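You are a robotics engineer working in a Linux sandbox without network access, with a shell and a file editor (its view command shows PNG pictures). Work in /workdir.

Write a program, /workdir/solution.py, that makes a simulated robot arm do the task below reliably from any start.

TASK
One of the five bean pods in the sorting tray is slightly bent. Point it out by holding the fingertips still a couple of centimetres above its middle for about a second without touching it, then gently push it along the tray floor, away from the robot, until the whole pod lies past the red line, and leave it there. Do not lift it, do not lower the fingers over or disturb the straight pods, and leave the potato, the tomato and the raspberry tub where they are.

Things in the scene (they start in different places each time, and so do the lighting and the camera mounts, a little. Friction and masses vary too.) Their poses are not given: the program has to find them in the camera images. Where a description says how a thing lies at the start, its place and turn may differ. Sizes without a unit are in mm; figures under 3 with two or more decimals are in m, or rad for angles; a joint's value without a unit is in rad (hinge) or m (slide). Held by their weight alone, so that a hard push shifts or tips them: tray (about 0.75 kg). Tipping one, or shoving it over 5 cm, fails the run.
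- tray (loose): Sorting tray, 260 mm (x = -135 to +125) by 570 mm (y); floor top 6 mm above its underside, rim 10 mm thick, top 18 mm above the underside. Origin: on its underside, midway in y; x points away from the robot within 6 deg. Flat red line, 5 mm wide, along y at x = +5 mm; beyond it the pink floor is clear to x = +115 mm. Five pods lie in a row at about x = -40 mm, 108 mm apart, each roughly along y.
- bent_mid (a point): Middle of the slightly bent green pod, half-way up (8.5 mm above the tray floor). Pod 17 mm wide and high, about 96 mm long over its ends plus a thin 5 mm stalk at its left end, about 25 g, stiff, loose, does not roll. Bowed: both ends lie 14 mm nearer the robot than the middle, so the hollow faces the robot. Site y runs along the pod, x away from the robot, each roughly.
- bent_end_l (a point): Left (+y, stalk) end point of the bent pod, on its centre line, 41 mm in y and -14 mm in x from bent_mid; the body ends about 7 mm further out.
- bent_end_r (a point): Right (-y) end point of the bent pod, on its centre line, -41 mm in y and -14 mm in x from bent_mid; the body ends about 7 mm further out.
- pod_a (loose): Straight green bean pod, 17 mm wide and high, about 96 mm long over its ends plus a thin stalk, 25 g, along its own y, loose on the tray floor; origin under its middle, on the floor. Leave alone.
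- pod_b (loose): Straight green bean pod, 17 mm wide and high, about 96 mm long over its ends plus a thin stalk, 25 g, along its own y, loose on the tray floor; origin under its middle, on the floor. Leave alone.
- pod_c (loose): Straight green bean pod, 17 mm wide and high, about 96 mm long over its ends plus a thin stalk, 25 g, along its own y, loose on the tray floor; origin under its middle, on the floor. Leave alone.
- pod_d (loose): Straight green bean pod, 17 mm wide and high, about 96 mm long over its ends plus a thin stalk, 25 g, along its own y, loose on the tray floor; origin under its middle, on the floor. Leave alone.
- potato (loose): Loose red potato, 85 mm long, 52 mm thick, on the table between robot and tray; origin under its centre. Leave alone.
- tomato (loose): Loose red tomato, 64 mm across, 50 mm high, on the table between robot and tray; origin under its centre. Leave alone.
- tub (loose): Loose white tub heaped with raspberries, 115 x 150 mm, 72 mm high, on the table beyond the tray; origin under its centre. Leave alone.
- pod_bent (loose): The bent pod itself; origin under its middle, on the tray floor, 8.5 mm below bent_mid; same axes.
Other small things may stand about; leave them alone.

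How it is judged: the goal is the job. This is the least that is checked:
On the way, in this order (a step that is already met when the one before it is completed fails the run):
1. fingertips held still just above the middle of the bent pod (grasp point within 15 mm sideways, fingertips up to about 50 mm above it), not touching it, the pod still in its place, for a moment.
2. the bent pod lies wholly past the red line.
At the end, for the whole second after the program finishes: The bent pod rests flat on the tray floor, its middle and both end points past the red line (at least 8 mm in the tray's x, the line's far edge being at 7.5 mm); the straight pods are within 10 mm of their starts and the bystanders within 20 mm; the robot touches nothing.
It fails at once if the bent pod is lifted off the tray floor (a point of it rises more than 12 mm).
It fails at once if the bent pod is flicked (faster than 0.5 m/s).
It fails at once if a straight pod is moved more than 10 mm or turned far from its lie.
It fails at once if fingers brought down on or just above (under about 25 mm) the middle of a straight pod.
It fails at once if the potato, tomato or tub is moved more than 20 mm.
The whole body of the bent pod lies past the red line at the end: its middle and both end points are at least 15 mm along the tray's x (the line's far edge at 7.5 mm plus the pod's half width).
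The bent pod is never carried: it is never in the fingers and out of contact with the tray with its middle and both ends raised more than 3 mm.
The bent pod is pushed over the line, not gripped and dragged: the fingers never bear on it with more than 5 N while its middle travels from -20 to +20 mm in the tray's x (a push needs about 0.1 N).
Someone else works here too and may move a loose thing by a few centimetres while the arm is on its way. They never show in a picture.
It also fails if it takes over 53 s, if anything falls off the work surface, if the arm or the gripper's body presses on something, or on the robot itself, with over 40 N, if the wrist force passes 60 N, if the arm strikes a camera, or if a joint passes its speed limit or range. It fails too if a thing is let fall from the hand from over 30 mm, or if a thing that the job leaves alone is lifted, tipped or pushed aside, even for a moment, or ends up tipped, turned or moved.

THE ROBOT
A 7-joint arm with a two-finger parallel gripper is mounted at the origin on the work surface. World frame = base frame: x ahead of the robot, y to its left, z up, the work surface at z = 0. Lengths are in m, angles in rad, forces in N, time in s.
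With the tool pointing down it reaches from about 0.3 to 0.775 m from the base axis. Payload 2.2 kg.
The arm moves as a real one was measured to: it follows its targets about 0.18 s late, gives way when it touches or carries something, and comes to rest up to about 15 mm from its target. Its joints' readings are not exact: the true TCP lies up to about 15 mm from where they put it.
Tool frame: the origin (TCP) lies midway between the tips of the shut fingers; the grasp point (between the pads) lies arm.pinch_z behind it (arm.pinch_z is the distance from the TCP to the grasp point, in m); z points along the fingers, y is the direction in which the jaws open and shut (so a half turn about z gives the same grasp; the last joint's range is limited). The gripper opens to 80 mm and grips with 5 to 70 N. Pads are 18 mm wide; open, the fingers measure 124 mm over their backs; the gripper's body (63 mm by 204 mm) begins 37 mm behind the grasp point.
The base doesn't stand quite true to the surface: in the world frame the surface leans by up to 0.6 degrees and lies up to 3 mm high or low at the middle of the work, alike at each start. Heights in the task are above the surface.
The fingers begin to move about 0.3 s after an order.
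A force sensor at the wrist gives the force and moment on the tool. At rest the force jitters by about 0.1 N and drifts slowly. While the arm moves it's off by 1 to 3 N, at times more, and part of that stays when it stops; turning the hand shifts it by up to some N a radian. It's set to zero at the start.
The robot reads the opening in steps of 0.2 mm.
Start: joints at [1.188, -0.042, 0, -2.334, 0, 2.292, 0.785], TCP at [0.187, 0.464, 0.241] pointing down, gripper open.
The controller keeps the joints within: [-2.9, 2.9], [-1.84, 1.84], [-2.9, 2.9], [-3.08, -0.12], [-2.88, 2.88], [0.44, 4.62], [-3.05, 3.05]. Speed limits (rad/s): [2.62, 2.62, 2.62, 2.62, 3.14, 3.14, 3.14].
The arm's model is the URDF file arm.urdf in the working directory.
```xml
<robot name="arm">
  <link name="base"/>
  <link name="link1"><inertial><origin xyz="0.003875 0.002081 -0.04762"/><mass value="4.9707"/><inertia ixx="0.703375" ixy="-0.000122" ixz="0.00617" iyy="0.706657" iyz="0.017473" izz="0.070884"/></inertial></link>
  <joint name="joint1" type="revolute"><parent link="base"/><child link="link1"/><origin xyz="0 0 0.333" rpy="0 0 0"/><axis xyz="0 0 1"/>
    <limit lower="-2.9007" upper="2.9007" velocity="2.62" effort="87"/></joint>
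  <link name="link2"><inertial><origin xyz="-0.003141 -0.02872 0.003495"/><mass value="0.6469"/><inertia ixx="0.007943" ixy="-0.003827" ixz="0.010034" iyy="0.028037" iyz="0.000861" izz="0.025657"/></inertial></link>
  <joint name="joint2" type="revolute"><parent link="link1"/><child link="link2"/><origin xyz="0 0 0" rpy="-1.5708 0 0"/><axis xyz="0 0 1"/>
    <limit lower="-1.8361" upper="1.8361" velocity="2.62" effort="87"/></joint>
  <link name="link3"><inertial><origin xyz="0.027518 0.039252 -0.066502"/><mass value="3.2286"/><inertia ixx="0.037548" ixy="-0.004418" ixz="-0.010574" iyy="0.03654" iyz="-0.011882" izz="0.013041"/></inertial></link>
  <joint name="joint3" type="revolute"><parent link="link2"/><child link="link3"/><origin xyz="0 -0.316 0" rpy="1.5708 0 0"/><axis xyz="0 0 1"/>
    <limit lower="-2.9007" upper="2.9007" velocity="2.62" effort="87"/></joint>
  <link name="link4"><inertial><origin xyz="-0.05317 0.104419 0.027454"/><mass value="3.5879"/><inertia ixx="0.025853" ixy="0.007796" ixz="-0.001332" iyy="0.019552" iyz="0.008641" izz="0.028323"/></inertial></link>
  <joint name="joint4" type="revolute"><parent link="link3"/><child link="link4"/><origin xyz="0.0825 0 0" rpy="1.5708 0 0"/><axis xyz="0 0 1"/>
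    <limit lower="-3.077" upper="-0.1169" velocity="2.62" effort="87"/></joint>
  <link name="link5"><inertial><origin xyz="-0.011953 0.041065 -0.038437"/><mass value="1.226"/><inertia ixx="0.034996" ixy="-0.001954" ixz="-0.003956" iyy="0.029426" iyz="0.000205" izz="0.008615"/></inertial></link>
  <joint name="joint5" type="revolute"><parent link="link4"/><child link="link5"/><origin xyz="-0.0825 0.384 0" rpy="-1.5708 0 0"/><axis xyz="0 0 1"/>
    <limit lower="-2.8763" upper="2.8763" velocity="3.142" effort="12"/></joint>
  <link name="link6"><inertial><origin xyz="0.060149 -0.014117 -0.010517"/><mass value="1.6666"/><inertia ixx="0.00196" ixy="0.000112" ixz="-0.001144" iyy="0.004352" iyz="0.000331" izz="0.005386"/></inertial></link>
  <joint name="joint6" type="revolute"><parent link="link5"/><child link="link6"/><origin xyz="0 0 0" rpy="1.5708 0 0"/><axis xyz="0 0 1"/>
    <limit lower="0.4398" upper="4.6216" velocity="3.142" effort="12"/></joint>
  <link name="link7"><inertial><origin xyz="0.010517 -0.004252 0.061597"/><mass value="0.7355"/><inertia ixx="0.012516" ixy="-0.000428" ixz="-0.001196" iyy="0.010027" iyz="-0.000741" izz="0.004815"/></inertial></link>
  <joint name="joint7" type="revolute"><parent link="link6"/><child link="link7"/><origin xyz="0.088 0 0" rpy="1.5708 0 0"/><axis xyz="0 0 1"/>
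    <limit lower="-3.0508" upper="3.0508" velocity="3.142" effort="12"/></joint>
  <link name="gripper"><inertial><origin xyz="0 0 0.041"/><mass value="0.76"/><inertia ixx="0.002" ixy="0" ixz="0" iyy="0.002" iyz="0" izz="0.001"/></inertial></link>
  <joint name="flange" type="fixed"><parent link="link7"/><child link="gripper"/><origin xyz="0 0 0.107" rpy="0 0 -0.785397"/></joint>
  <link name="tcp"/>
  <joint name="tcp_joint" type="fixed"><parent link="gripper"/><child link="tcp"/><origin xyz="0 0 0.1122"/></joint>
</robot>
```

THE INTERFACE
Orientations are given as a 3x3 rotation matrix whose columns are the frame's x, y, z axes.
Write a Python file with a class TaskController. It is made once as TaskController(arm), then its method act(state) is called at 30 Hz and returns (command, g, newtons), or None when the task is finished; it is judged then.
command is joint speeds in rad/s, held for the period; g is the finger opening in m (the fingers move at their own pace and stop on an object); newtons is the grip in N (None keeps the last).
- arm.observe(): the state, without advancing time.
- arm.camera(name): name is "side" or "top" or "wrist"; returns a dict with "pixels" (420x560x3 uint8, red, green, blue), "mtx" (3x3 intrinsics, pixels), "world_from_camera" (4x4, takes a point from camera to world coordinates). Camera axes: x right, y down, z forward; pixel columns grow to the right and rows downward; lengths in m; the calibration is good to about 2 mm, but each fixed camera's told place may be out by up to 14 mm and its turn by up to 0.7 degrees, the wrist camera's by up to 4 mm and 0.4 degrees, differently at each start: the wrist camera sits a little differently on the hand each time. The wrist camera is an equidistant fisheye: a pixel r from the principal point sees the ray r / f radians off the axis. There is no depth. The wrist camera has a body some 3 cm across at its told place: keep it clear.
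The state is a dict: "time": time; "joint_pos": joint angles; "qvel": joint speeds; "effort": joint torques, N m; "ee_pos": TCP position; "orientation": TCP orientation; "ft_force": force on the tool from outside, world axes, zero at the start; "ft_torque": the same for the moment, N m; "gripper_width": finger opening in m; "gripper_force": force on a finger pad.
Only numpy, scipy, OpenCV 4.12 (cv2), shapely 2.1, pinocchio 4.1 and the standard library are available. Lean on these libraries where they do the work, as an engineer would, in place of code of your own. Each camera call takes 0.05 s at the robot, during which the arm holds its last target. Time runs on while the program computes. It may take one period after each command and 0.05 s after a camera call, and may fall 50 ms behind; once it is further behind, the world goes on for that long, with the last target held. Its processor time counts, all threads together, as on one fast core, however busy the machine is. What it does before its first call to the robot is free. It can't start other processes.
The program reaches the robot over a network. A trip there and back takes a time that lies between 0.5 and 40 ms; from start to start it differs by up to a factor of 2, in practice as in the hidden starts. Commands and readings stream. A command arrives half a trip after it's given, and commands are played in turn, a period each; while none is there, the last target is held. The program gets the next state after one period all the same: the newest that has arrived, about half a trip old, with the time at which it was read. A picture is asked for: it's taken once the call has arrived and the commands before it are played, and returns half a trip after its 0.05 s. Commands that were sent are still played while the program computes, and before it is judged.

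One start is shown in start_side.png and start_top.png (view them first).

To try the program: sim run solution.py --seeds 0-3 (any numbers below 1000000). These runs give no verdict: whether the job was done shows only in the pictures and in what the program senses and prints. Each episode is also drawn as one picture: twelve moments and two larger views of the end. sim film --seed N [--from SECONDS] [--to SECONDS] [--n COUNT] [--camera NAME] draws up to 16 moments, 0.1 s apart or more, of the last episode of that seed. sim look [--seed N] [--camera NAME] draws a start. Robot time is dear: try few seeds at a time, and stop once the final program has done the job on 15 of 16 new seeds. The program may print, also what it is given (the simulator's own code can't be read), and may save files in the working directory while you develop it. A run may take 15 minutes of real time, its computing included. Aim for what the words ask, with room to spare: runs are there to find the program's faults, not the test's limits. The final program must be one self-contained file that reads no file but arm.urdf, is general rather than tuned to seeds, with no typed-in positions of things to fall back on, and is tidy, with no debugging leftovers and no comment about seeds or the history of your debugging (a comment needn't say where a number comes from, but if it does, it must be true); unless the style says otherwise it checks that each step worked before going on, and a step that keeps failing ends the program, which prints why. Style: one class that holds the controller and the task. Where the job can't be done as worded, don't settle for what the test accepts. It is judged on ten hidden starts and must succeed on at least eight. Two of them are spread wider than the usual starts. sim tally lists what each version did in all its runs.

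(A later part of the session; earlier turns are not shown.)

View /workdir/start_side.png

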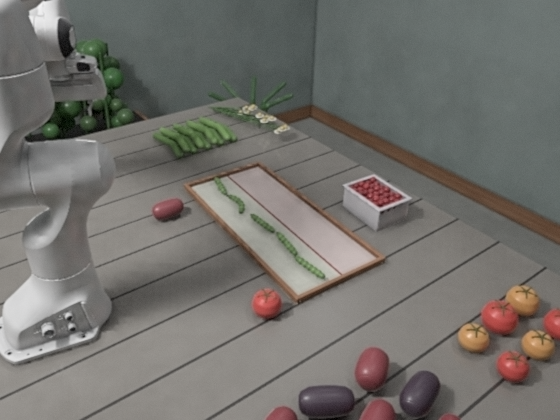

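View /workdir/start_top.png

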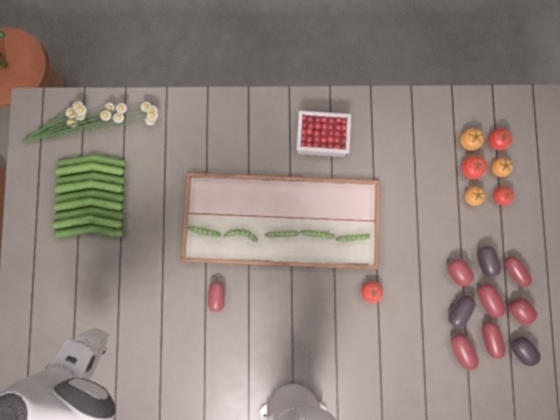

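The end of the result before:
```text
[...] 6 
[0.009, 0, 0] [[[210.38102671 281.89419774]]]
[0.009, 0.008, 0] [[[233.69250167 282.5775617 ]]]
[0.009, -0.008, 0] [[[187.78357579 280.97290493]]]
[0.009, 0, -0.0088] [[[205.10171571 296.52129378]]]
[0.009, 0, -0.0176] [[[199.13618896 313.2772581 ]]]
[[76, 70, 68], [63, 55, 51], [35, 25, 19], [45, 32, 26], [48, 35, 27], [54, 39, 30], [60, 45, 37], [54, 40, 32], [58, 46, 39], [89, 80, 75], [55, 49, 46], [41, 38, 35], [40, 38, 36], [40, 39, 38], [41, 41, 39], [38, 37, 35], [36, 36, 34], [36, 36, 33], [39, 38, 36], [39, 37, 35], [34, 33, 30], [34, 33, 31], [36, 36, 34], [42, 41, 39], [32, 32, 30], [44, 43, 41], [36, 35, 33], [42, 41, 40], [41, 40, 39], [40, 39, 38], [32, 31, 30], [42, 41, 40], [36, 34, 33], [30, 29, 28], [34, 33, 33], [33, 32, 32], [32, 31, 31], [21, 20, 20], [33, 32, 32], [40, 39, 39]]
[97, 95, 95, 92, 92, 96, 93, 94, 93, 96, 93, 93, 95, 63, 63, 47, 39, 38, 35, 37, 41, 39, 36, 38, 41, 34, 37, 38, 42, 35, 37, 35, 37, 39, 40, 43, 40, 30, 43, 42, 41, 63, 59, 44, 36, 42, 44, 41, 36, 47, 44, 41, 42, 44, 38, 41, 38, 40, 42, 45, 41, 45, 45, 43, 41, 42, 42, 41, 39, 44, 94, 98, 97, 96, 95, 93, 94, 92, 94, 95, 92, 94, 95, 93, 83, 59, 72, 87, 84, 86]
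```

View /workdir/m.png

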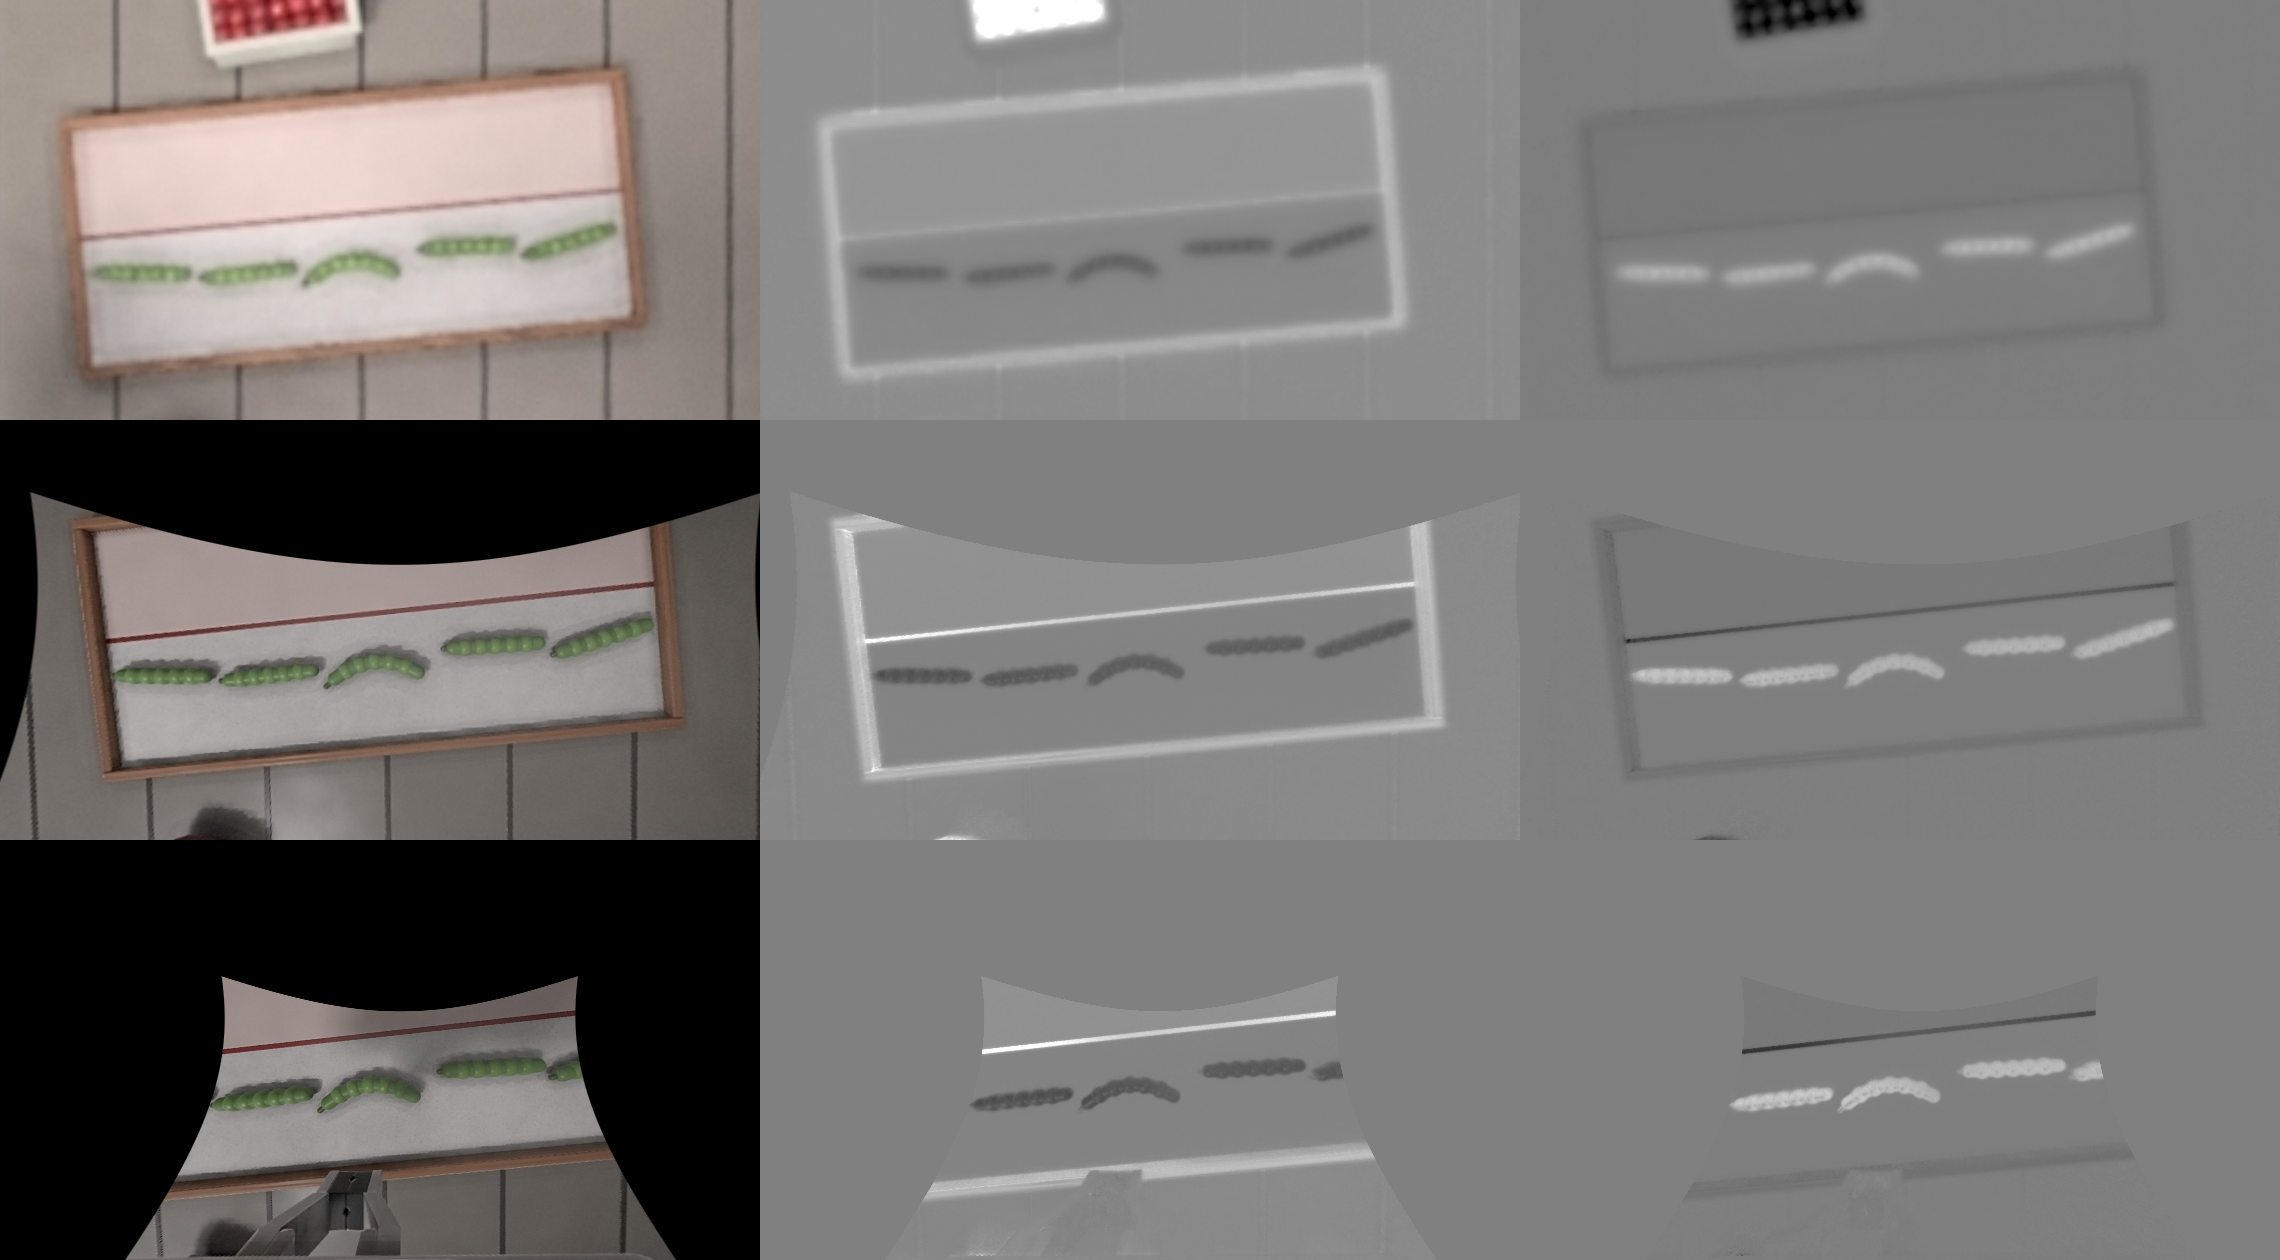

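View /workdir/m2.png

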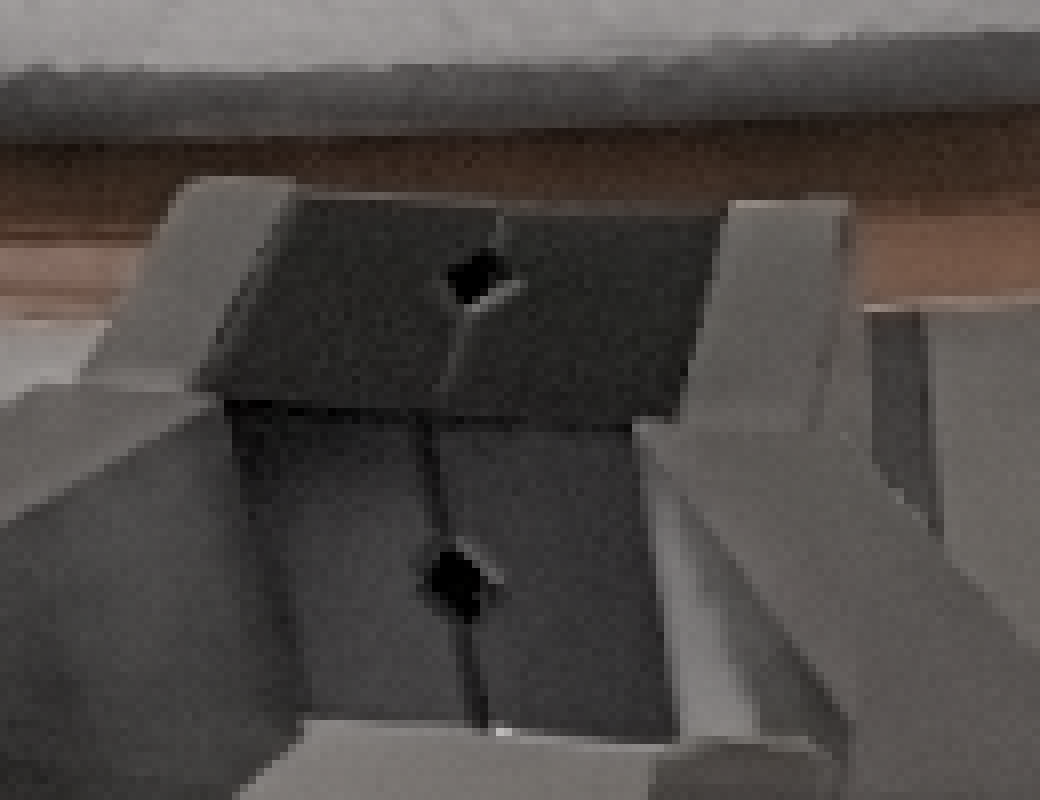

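```bash
cd /workdir; cat > solution.py <<'E'
"""Point at the bent bean pod in the sorting tray, then push it past the red line.

The top camera finds the tray roughly. All else is measured with the wrist camera, so
that errors in the joint readings largely cancel. The floor's height is found by touch.
Pictures are resampled into plan views: rows run along -x, columns along -y.
"""
from collections import deque

import cv2
import numpy as np
import pinocchio as pin
import shapely
from scipy.optimize import least_squares


class TaskController:
    DT = 1 / 30
    TIME_LIMIT = 50.0
    TRIES = 3

    # The tray, in its own frame but with heights counted from its floor.
    NEAR, FAR, SIDE = -0.135, 0.125, 0.285
    RIM, RIM_TOP, FLOOR_THICKNESS = 0.010, 0.012, 0.006
    LINE_X, LINE_WIDTH = 0.005, 0.005

    # The bent pod's centre line, right to left, and the same with its stalk.
    POD_RADIUS = 0.0085
    SPINE = np.array([[-0.014 * u * u, 0.041 * u] for u in np.linspace(-1, 1, 13)])
    SPINE_AND_STALK = np.vstack([SPINE, [-0.017, 0.0455]])

    PAD_HALF = 0.009            # from the TCP to the face that pushes
    SURVEY_HEIGHT = 0.27        # heights of the fingertips above the tray floor
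    HOVER_HEIGHT = 0.075
    POINT_HEIGHT = 2 * POD_RADIUS + 0.022
    PUSH_HEIGHT = 0.0045
    POINT_TIME = 1.3
    STROKE = 0.025              # the push pauses for a picture after each stroke
    PUSH_SPEED = 0.03
    GOAL_MARGIN = 0.022         # bare floor wanted between the line and the pod
    LEAST_MARGIN = 0.010

    # Outer position loop, which works off the friction in the joints.
    LAG_TICKS, KP, KI, MAX_BIAS = 6, 0.5, 3.5, 0.025
    MAX_JOINT_SPEED = 1.5

    def __init__(self, arm):
        self.arm = arm
        self.model = pin.buildModelFromUrdf("arm.urdf")
        self.data = self.model.createData()
        self.tcp_frame = self.model.getFrameId("tcp")

        self.state = arm.observe()
        self.q = np.array(self.state["joint_pos"])
        self.ref = np.array(self.state["ee_pos"])
        self.yaw = self.heading(self.state["orientation"])
        self.past_refs = deque([self.ref] * self.LAG_TICKS, self.LAG_TICKS)
        self.bias = np.zeros(3)

        self.tray = None                # level frame on the tray floor
        self.pod = None                 # level frame on the floor under the pod's middle
        self.obstacles = None           # the other pods and the rim, in the tray frame
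        self.mount_shift = np.zeros(3)  # correction to the wrist camera's place, tool axes
        self.steps = self.task()

    def act(self, state):
        self.state = state
        try:
            if state["time"] > self.TIME_LIMIT:
                raise RuntimeError("out of time")
            q = next(self.steps)
        except StopIteration:
            return None
        except RuntimeError as reason:
            print(f"Gave up: {reason}.")
            return None
        speeds = (q - self.q) / self.DT
        speeds /= max(1.0, np.abs(speeds).max() / self.MAX_JOINT_SPEED)
        self.q = self.q + speeds * self.DT
        return speeds, 0.0, 10.0

    # ------------------------------------------------------------------ the task
    # Steps are generators that yield one joint target per period.

    def task(self):
        yield from self.retry(self.locate_tray, "could not find the tray")
        yield from self.retry(self.survey, "could not find the bent pod")
        yield from self.retry(self.calibrate_mount, "could not see the fingertips")
        yield from self.retry(self.point, "could not hold still above the bent pod")
        yield from self.retry(self.push, "could not push the pod past the line")
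        print(f"Done: the bent pod lies {self.margin() * 1000:.0f} mm past the line.")

    def retry(self, step, failure):
        for _ in range(self.TRIES):
            if (yield from step()):
                return
            print(f"Step '{step.__name__}' did not work.")
        yield from self.rise()
        raise RuntimeError(failure)

    def locate_tray(self):
        """Find the tray roughly, from the top camera."""
        yield from self.hold(self.DT)
        table = self.frame([0, 0, self.FLOOR_THICKNESS], 0)
        self.tray = self.match_tray(self.picture("top"), table, (0.2, 1.0, -0.55, 0.55))
        return self.tray is not None

    def survey(self):
        """From high above, measure the tray and pick out the bent pod."""
        yield from self.rise()
        above = self.tray.act(np.array([0, 0.024, self.SURVEY_HEIGHT]))
        yield from self.move(above, self.heading(self.tray.rotation), speed=0.25)
        yield from self.hold(0.5)
        picture = self.picture("wrist")
        rough = self.match_tray(picture, self.tray, (-0.22, 0.22, -0.38, 0.38))
        tray = None if rough is None else self.fit_tray(picture, rough)
        if tray is None:
            return False
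        pod, _ = self.find_pod(picture, tray, (self.NEAR, self.FAR, -self.SIDE, self.SIDE))
        if pod is None:
            return False
        self.tray = self.frame([*tray.translation[:2], pod.translation[2]], self.heading(tray.rotation))
        self.pod = self.frame(pod.translation, self.heading(pod.rotation))
        return True

    def calibrate_mount(self):
        """Correct the wrist camera's place by where it sees the shut fingers."""
        yield from self.move_by_pod(0, self.HOVER_HEIGHT, speed=0.15)
        yield from self.hold(0.3)
        shift = self.measure_mount(self.picture("wrist"))
        if shift is None:
            return False
        self.mount_shift = self.mount_shift + shift
        self.tray.translation += self.state["orientation"] @ shift
        return (yield from self.find_again())

    def point(self):
        """Hold the fingertips still just above the pod's middle."""
        yield from self.move_by_pod(0, self.POINT_HEIGHT)
        if (yield from self.is_above_pod()):
            yield from self.hold(self.POINT_TIME)
            return (yield from self.is_above_pod())
        return False

    def is_above_pod(self):
        yield from self.find_again()
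        x, y, z = self.pod.actInv(self.state["ee_pos"])
        return np.hypot(x, y) < 0.006 and abs(z - self.POINT_HEIGHT) < 0.006

    def push(self):
        """Come down in the pod's hollow, push it over the line, withdraw and check."""
        if (yield from self.get_behind_pod()) and (yield from self.touch_floor()):
            yield from self.push_in_strokes()
            back = self.frame(self.ref, self.yaw).act(np.array([-0.012, 0, 0]))
            yield from self.move(back, speed=0.04)
        yield from self.rise()
        yield from self.find_again()
        return self.margin() > self.LEAST_MARGIN

    def get_behind_pod(self):
        """Stand above the gap between the pod and the near rim."""
        for _ in range(self.TRIES):
            touching = self.POD_RADIUS + self.PAD_HALF
            room = self.tray.actInv(self.pod.translation)[0] - self.NEAR - self.RIM - touching - self.PAD_HALF
            standoff = touching + np.clip(room / 2, 0.004, 0.014)
            yield from self.move_by_pod(-standoff, self.POINT_HEIGHT)
            yield from self.find_again()
            x, y, _ = self.pod.actInv(self.state["ee_pos"])
            if np.hypot(x + standoff, y) < 0.005:
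                return True
        return False

    def touch_floor(self):
        """Feel for the floor, then lift the fingertips just clear of it."""
        x, y, _ = self.ref
        floor = self.tray.translation[2]
        if not (yield from self.move([x, y, floor + 0.014], speed=0.03, max_force=3.0)):
            return False
        yield from self.hold(0.3)
        if (yield from self.move([x, y, floor - 0.018], speed=0.012, max_force=2.0, ramp=0.2)):
            return False
        floor = self.state["ee_pos"][2]
        self.tray.translation[2] = self.pod.translation[2] = floor
        yield from self.move([x, y, floor + self.PUSH_HEIGHT], max_force=np.inf)
        yield from self.settle()
        return True

    def push_in_strokes(self):
        """Push until the pod is well over, or stops following the fingers."""
        for _ in range(10):
            if not (yield from self.look()):
                return
            to_go = self.GOAL_MARGIN - self.margin()
            in_hand = self.frame(self.state["ee_pos"], self.yaw).actInv(self.pod)
            ahead, aside, _ = in_hand.translation
            if to_go < 0.004 or abs(aside) > 0.012 or abs(self.heading(in_hand.rotation)) > 0.4:
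                return
            gap = ahead - self.POD_RADIUS - self.PAD_HALF
            if gap > 0.005:
                step = self.frame(self.ref, self.yaw).rotation @ [gap - 0.001, aside, 0]
            else:
                length = to_go if to_go < 1.3 * self.STROKE else self.STROKE
                step = self.tray.rotation @ self.push_direction() * length
            if not (yield from self.move(self.ref + step, speed=self.PUSH_SPEED, max_force=3.5)):
                return

    def push_direction(self):
        """The heading in the tray, near its x, that keeps the pod clear of its neighbours."""
        spine = self.spine_in_tray()
        facing = self.heading(self.tray.actInv(self.pod).rotation)
        angles = facing + np.radians(np.arange(-24, 25, 2))
        directions = np.c_[np.cos(angles), np.sin(angles)]
        travel = np.arange(0.003, 0.05, 0.003)
        swept = shapely.linestrings(spine + directions[:, None, None] * travel[:, None, None])
        clearance = shapely.distance(swept, self.obstacles) - self.POD_RADIUS
        crowding = np.maximum(0, 1 - clearance / 0.008) ** 2
        cost = crowding.sum(axis=1) + 4 * angles ** 2
        return np.r_[directions[cost.argmin()], 0]

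    def spine_in_tray(self):
        pod = self.tray.actInv(self.pod)
        return self.SPINE_AND_STALK @ pod.rotation[:2, :2].T + pod.translation[:2]

    def margin(self):
        """How far the whole pod, stalk included, lies past the line's far edge."""
        return self.spine_in_tray()[:, 0].min() - self.POD_RADIUS - self.LINE_X - self.LINE_WIDTH / 2

    def look(self):
        """Update the line, the pod and its neighbours from close by."""
        yield from self.hold(0.3)
        picture = self.picture("wrist")
        x, y, _ = self.tray.actInv(self.pod.translation)
        pod, others = self.find_pod(picture, self.tray, (x - 0.085, x + 0.085, y - 0.13, y + 0.13))
        if pod is None:
            return False
        tray = self.follow_line(picture, y)
        moved = tray.actInv(self.tray)
        others = shapely.transform(others, lambda p: p @ moved.rotation[:2, :2].T + moved.translation[:2])
        rim = shapely.box(self.NEAR, -self.SIDE + self.RIM, self.FAR - self.RIM, self.SIDE - self.RIM).exterior
        self.tray, self.pod, self.obstacles = tray, pod, shapely.GeometryCollection([others, rim])
        return True

    def find_again(self):
        """Look at the pod; if it is out of sight, search for it from higher up."""
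        for _ in range(self.TRIES):
            if (yield from self.look()):
                return True
            if self.ref[2] < self.tray.translation[2] + self.HOVER_HEIGHT - 0.01:
                yield from self.rise()
            elif (yield from self.survey()):
                yield from self.move_by_pod(0, self.HOVER_HEIGHT, speed=0.15)
        raise RuntimeError("lost sight of the bent pod")

    # ------------------------------------------------------------------ motion

    def move_by_pod(self, ahead, height, speed=0.06):
        """Take the fingertips to a place on the pod's line of symmetry, squared up to it."""
        goal = self.pod.act(np.array([ahead, 0, height]))
        if not (yield from self.move(goal, self.heading(self.pod.rotation), speed)):
            yield from self.rise()
            raise RuntimeError("the hand met something on its way to the pod")
        yield from self.settle()

    def rise(self):
        if self.tray is not None:
            height = self.tray.translation[2] + self.HOVER_HEIGHT
            if self.ref[2] < height - 0.005:
                yield from self.move([*self.ref[:2], height], speed=0.08, max_force=np.inf)

    def move(self, goal, yaw=None, speed=0.06, max_force=12.0, ramp=0.4):
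        """Move in a straight line. Returns False if a force stopped the move."""
        start, start_yaw = self.ref, self.yaw
        way = np.asarray(goal) - start
        turn = 0.0 if yaw is None else yaw - start_yaw
        cruise = max(np.linalg.norm(way) / speed, abs(turn) / 0.8, self.DT)
        ramp = max(ramp, 3 * speed)
        profile = np.convolve(np.ones(int(np.ceil(cruise / self.DT))), np.hanning(round(ramp / self.DT)))
        progress = np.r_[np.cumsum(profile) / profile.sum(), np.ones(self.LAG_TICKS)]
        force = np.array(self.state["ft_force"])
        for share in progress:
            if np.linalg.norm(self.state["ft_force"] - force) > max_force:
                self.ref = np.array(self.state["ee_pos"])
                self.past_refs.extend([self.ref] * self.LAG_TICKS)
                return False
            self.ref, self.yaw = start + share * way, start_yaw + share * turn
            yield self.servo()
        return True

    def settle(self, timeout=1.5):
        """Let the outer loop work until the TCP stays at its reference."""
        close = 0
        for _ in range(round(timeout / self.DT)):
            close = close + 1 if np.linalg.norm(self.ref - self.state["ee_pos"]) < 0.0012 else 0
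            if close >= 4:
                return
            yield self.servo()

    def hold(self, seconds):
        """Freeze the joint targets, so that the arm stands truly still."""
        for _ in range(round(seconds / self.DT)):
            yield self.q

    def servo(self):
        error = self.past_refs[0] - self.state["ee_pos"]
        self.past_refs.append(self.ref)
        self.bias = np.clip(self.bias + self.KI * self.DT * error, -self.MAX_BIAS, self.MAX_BIAS)
        return self.solve_ik(self.ref + self.bias + self.KP * error, self.hand_rotation())

    def hand_rotation(self):
        """Fingers down, leaning outward a little near the end of the arm's reach."""
        reach = np.hypot(*self.ref[:2])
        lean = np.clip(2.5 * (reach - 0.73), 0, 0.3)
        axis = np.array([self.ref[1], -self.ref[0], 0]) / reach
        return pin.exp3(lean * axis) @ pin.rpy.rpyToMatrix(np.pi, 0, self.yaw)

    def solve_ik(self, position, rotation):
        """Damped least squares, with the third joint left alone to keep the elbow up."""
        q = self.q.copy()
        for _ in range(3):
            jacobian = pin.computeFrameJacobian(self.model, self.data, q, self.tcp_frame, pin.LOCAL_WORLD_ALIGNED)
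            jacobian[:, 2] = 0
            pin.framesForwardKinematics(self.model, self.data, q)
            tcp = self.data.oMf[self.tcp_frame]
            error = np.r_[position - tcp.translation, pin.log3(rotation @ tcp.rotation.T)]
            q += jacobian.T @ np.linalg.solve(jacobian @ jacobian.T + 1e-4 * np.eye(6), error)
        return np.clip(q, self.model.lowerPositionLimit + 0.1, self.model.upperPositionLimit - 0.1)

    # ------------------------------------------------------------------ vision

    def picture(self, name):
        shot = self.arm.camera(name)
        pose = pin.SE3(np.array(shot["world_from_camera"]))
        if name == "wrist":
            pose.translation += self.state["orientation"] @ self.mount_shift
        return {"pixels": shot["pixels"], "mtx": np.array(shot["mtx"]), "pose": pose, "fisheye": name == "wrist"}

    @staticmethod
    def plan_view(picture, frame, box, height, cell=0.001):
        """Red, green and blue planes of the box (x0, x1, y0, y1) at a height in a frame."""
        x0, x1, y0, y1 = box
        size = round((y1 - y0) / cell) + 1, round((x1 - x0) / cell) + 1
        grid = np.array([[0, -cell, x1], [-cell, 0, y1], [0, 0, height], [0, 0, 1]])
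        to_grid = np.linalg.inv(picture["pose"].actInv(frame).homogeneous[:3] @ grid)
        camera_model = cv2.fisheye if picture["fisheye"] else cv2
        maps = camera_model.initUndistortRectifyMap(picture["mtx"], np.zeros(4), np.eye(3), to_grid, size, cv2.CV_32FC1)
        return cv2.split(cv2.remap(picture["pixels"], *maps, cv2.INTER_LINEAR).astype(np.float32))

    @staticmethod
    def to_metres(cells, box, cell=0.001):
        """From (column, row) in a plan view to (x, y)."""
        return np.array([box[1], box[3]]) - cell * np.asarray(cells, float)[..., ::-1]

    @staticmethod
    def match(image, template, angles):
        """Best score, centre (column, row) and turn of a template in an image."""
        centre = (np.array(template.shape[::-1]) - 1) / 2
        found = []
        for angle in angles:
            turn = cv2.getRotationMatrix2D(tuple(centre), float(angle), 1)
            turned = cv2.warpAffine(template, turn, template.shape[::-1])
            _, score, _, corner = cv2.minMaxLoc(cv2.matchTemplate(image, turned, cv2.TM_CCORR))
            found.append((score, centre + corner, np.radians(angle)))
        return max(found, key=lambda item: item[0])

    def match_tray(self, picture, frame, box):
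        """The level tray pose that best explains the thin reddish stripes of rim and line."""
        cell = 0.004
        red, green, blue = self.plan_view(picture, frame, box, self.RIM_TOP, cell)
        stripes = cv2.morphologyEx((red - green) / (red + green + blue + 30), cv2.MORPH_TOPHAT, np.ones((9, 9)))
        stripes = np.clip(stripes / 0.04, 0, 1)
        x, y = np.mgrid[45:-46:-1, 80:-81:-1] * cell
        outside = np.maximum.reduce([self.NEAR - x, x - self.FAR, np.abs(y) - self.SIDE])
        template = np.exp(-((outside + self.RIM / 2) / self.RIM) ** 2).astype(np.float32)
        score, centre, angle = self.match(stripes, template / template.sum(), np.arange(-14, 15, 2))
        if score < 0.35:
            return None
        return frame * self.frame([*self.to_metres(centre, box, cell), 0], angle)

    def fit_tray(self, picture, tray):
        """Refine all six freedoms of the tray's pose on the rim's outer top edges."""
        eye = picture["pose"].translation
        along_x = self.NEAR + 0.02, self.FAR - 0.02
        along_y = -self.SIDE + 0.02, self.SIDE - 0.02
        edges = (0, self.NEAR), (0, self.FAR), (1, -self.SIDE), (1, self.SIDE)
        for reach in (0.025, 0.010):
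            rays, axes, places = [], [], []
            for axis, place in edges:
                across = place - reach, place + reach
                box = (*across, *along_y) if axis == 0 else (*along_x, *across)
                red, green, _ = self.plan_view(picture, tray, box, self.RIM_TOP)
                slope = np.gradient(cv2.GaussianBlur(red - green, (0, 0), 1.5), axis=axis) * np.sign(place)
                peaks = slope.argmax(axis=axis)
                stations = np.flatnonzero(slope.max(axis=axis) > 1.0)[::4]
                cells = np.c_[stations, peaks[stations]] if axis == 0 else np.c_[peaks[stations], stations]
                points = np.c_[self.to_metres(cells, box), np.full(len(cells), self.RIM_TOP)]
                if len(points) < 15:
                    return None
                rays.append(points @ tray.rotation.T + tray.translation - eye)
                axes += [axis] * len(points)
                places += [place] * len(points)
            rays = np.vstack(rays)

            def misses(twist):
                pose = tray * pin.exp6(twist)
                origin, local = pose.actInv(eye), rays @ pose.rotation
                hits = origin + local * ((self.RIM_TOP - origin[2]) / local[:, 2:])
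                return hits[np.arange(len(hits)), axes] - places

            fit = least_squares(misses, np.zeros(6), loss="soft_l1", f_scale=0.001)
            tray = tray * pin.exp6(fit.x)
        return tray if np.median(np.abs(fit.fun)) < 0.0015 else None

    def follow_line(self, picture, y):
        """The tray frame, moved onto the red line if enough of that is in view near y."""
        box = (-0.06, 0.07, max(y - 0.12, 0.02 - self.SIDE), min(y + 0.12, self.SIDE - 0.02))
        red, green, blue = self.plan_view(picture, self.tray, box, 0)
        rows, columns = np.nonzero((red - green) > 0.09 * (red + green + blue + 30))
        if len(np.unique(columns)) < 60:
            return self.tray
        points = self.to_metres(np.c_[columns, rows], box)
        dx, dy, px, py = cv2.fitLine(np.float32(points * 1000), cv2.DIST_HUBER, 0, 0.01, 0.001).ravel()
        correction = self.frame([px / 1000, py / 1000, 0], np.arctan(-dx / dy))
        return self.tray * correction * self.frame([-self.LINE_X, -py / 1000, 0], 0)

    def find_pod(self, picture, tray, box):
        """The bent pod's world pose and the other pods' outlines in the tray, or Nones."""
        red, green, blue = self.plan_view(picture, tray, box, self.POD_RADIUS)
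        greenness = (green - np.maximum(red, blue)) / (red + green + blue + 30)
        mask = (greenness > 0.03).astype(np.uint8)

        # Reward green on the bowed spine, penalise it in a band round the pod.
        cell = 0.002
        spine = shapely.LineString(self.SPINE)
        distance = shapely.distance(shapely.points(*np.mgrid[25:-26:-1, 33:-34:-1] * cell), spine)
        core, band = distance < 0.0065, (distance > 0.0105) & (distance < 0.016)
        template = np.float32(core / core.sum() - band / band.sum())
        score, centre, angle = self.match(np.float32(mask[::2, ::2]), template, np.arange(-48, 49, 4))
        if score < 0.76:
            return None, None

        contours, _ = cv2.findContours(mask, cv2.RETR_EXTERNAL, cv2.CHAIN_APPROX_NONE)
        outlines = [self.to_metres(c[:, 0], box) for c in contours if len(c) > 20]

        def offsets(pose, points):
            local = (points - pose[:2]) @ self.frame([0, 0, 0], pose[2]).rotation[:2, :2]
            return shapely.distance(shapely.points(local), spine) - self.POD_RADIUS

        pose = np.r_[self.to_metres(centre, box, cell), angle]
        points = np.vstack(outlines)
        points = points[offsets(pose, points) < 0.004]
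        pose = least_squares(offsets, pose, args=(points,), loss="soft_l1", f_scale=0.001).x
        pod = self.frame([*pose[:2], 0], pose[2])

        own = shapely.LineString(self.SPINE_AND_STALK @ pod.rotation[:2, :2].T + pose[:2])
        blobs = shapely.union_all([shapely.Polygon(outline).buffer(0.0005) for outline in outlines])
        parts = shapely.get_parts(blobs.difference(own.buffer(self.POD_RADIUS + 0.002)))
        others = shapely.MultiPolygon([part.simplify(0.0005) for part in parts if part.area > 1e-4])
        return tray * pod, others

    def measure_mount(self, picture):
        """The camera shift, across its line of sight, that puts the dark pads where they are."""
        tool = pin.SE3(np.array(self.state["orientation"]), np.array(self.state["ee_pos"]))
        tip = np.array([self.PAD_HALF, 0, 0])
        face = pin.SE3(np.array([[0, 0, -1.0], [0, 1, 0], [1, 0, 0]]), tip)
        cell, box = 0.0004, (-0.034, 0.028, -0.026, 0.026)
        brightness = np.log(np.maximum.reduce(self.plan_view(picture, tool * face, box, 0, cell)) + 10)
        x, y = np.mgrid[25:-26:-1, 30:-31:-1] * cell
        pads = (x < 0) & (np.abs(y) < 0.0085)
        surround = ~pads & (x < 0.006)
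        template = np.float32(surround / surround.sum() - pads / pads.sum())
        contrast, centre, _ = self.match(brightness, template, [0])
        seen = face.act(np.r_[self.to_metres(centre, box, cell), 0])
        ray = seen - tool.actInv(picture["pose"].translation)
        shift = tip - seen
        shift -= ray * (shift @ ray) / (ray @ ray)
        return shift if contrast > 0.3 and np.linalg.norm(shift) < 0.009 else None

    @staticmethod
    def frame(origin, yaw):
        return pin.SE3(pin.rpy.rpyToMatrix(0, 0, float(yaw)), np.array(origin, float))

    @staticmethod
    def heading(rotation):
        return np.arctan2(rotation[1, 0], rotation[0, 0])
E
cat > off2.py <<'E'
import pickle,numpy as np,time,solution,pinocchio as pin
np.set_printoptions(precision=4,suppress=True,linewidth=200)
log,p=pickle.load(open('data/probe.pkl','rb'))
class A:
    i=0
    def observe(s): return p[s.i][2]
    def camera(s,n): return p[s.i][1]
a=A(); c=solution.TaskController(a)
m=c.match
def mm(*x):
    r=m(*x); print('  match',r); return r
c.match=mm
t=time.process_time()
for _ in c.locate_tray(): pass
print(c.tray.translation,c.heading(c.tray.rotation),time.process_time()-t)
a.i=3;c.state=a.observe(); pic=c.picture('wrist')
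r=c.match_tray(pic,c.tray,(-0.22, 0.22, -0.38, 0.38)); print(r.translation)
tr=c.fit_tray(pic,r); print(tr,time.process_time()-t)
if tr is None: tr=r
pod,o=c.find_pod(pic,tr,(c.NEAR,c.FAR,-c.SIDE,c.SIDE)); print(pod.translation,time.process_time()-t)
c.tray=c.frame(tr.translation,c.heading(tr.rotation));c.pod=pod
for i in(5,6,8):
    a.i=i;c.state=a.observe();t=time.process_time()
    for _ in c.look():pass
    print(c.pod.translation,c.heading(c.pod.rotation),c.tray.translation,c.heading(c.tray.rotation),c.margin(),time.process_time()-t)
    print(c.push_direction(),time.process_time()-t, c.measure_mount(c.picture('wrist')))
E
python3 off2.py
```

```text
  match (0.754709780216217, array([130., 105.]), np.float64(0.10471975511965978))
[0.58  0.03  0.006] 0.10471975511965978 0.03523812999999998
  match (0.5034525394439697, array([103.,  50.]), np.float64(0.0))
[0.6032 0.0003 0.006 ]
  R =
  0.994302  -0.103229 -0.0265805
  0.104151   0.993909  0.0360169
 0.0227006 -0.0385801   0.998998
  p =   0.601808 0.00911394  0.0139354
 0.06628852200000002
  match (0.9376946687698364, array([142.,  84.]), np.float64(0.0))
[0.5578 0.0087 0.0128] 0.11108662000000002
  match (0.9501557350158691, array([65., 43.]), np.float64(0.0))
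[0.5566 0.0111 0.0139] 0.12774052199430333 [0.601  0.009  0.0139] 0.1072873506684989 -0.0779021321214626 0.031481765000000106
  match (0.8886840343475342, array([67., 90.]), np.float64(0.0))
[ 0.9217 -0.388   0.    ] 0.03317436000000007 [0.0034 0.0023 0.0031]
  match (0.9439252018928528, array([65., 43.]), np.float64(0.0))
[0.5561 0.0121 0.0139] 0.13016108569714654 [0.6001 0.0089 0.0139] 0.10717772183606554 -0.07740264708003863 0.037669486000000196
  match (0.5334653854370117, array([ 67., 100.]), np.float64(0.0))
[ 0.9227 -0.3856  0.    ] 0.0399929160000001 [0.0053 0.003  0.0048]
  match (0.9376946687698364, array([66., 42.]), np.float64(0.0))
[0.5565 0.0078 0.0139] 0.05453674699696341 [0.6001 0.0089 0.0139] 0.10844379992822338 -0.075599226962402 0.03534066899999999
  match (0.7997817397117615, array([ 99., 112.]), np.float64(0.0))
[ 0.9199 -0.3922  0.    ] 0.03671475799999979 None
```

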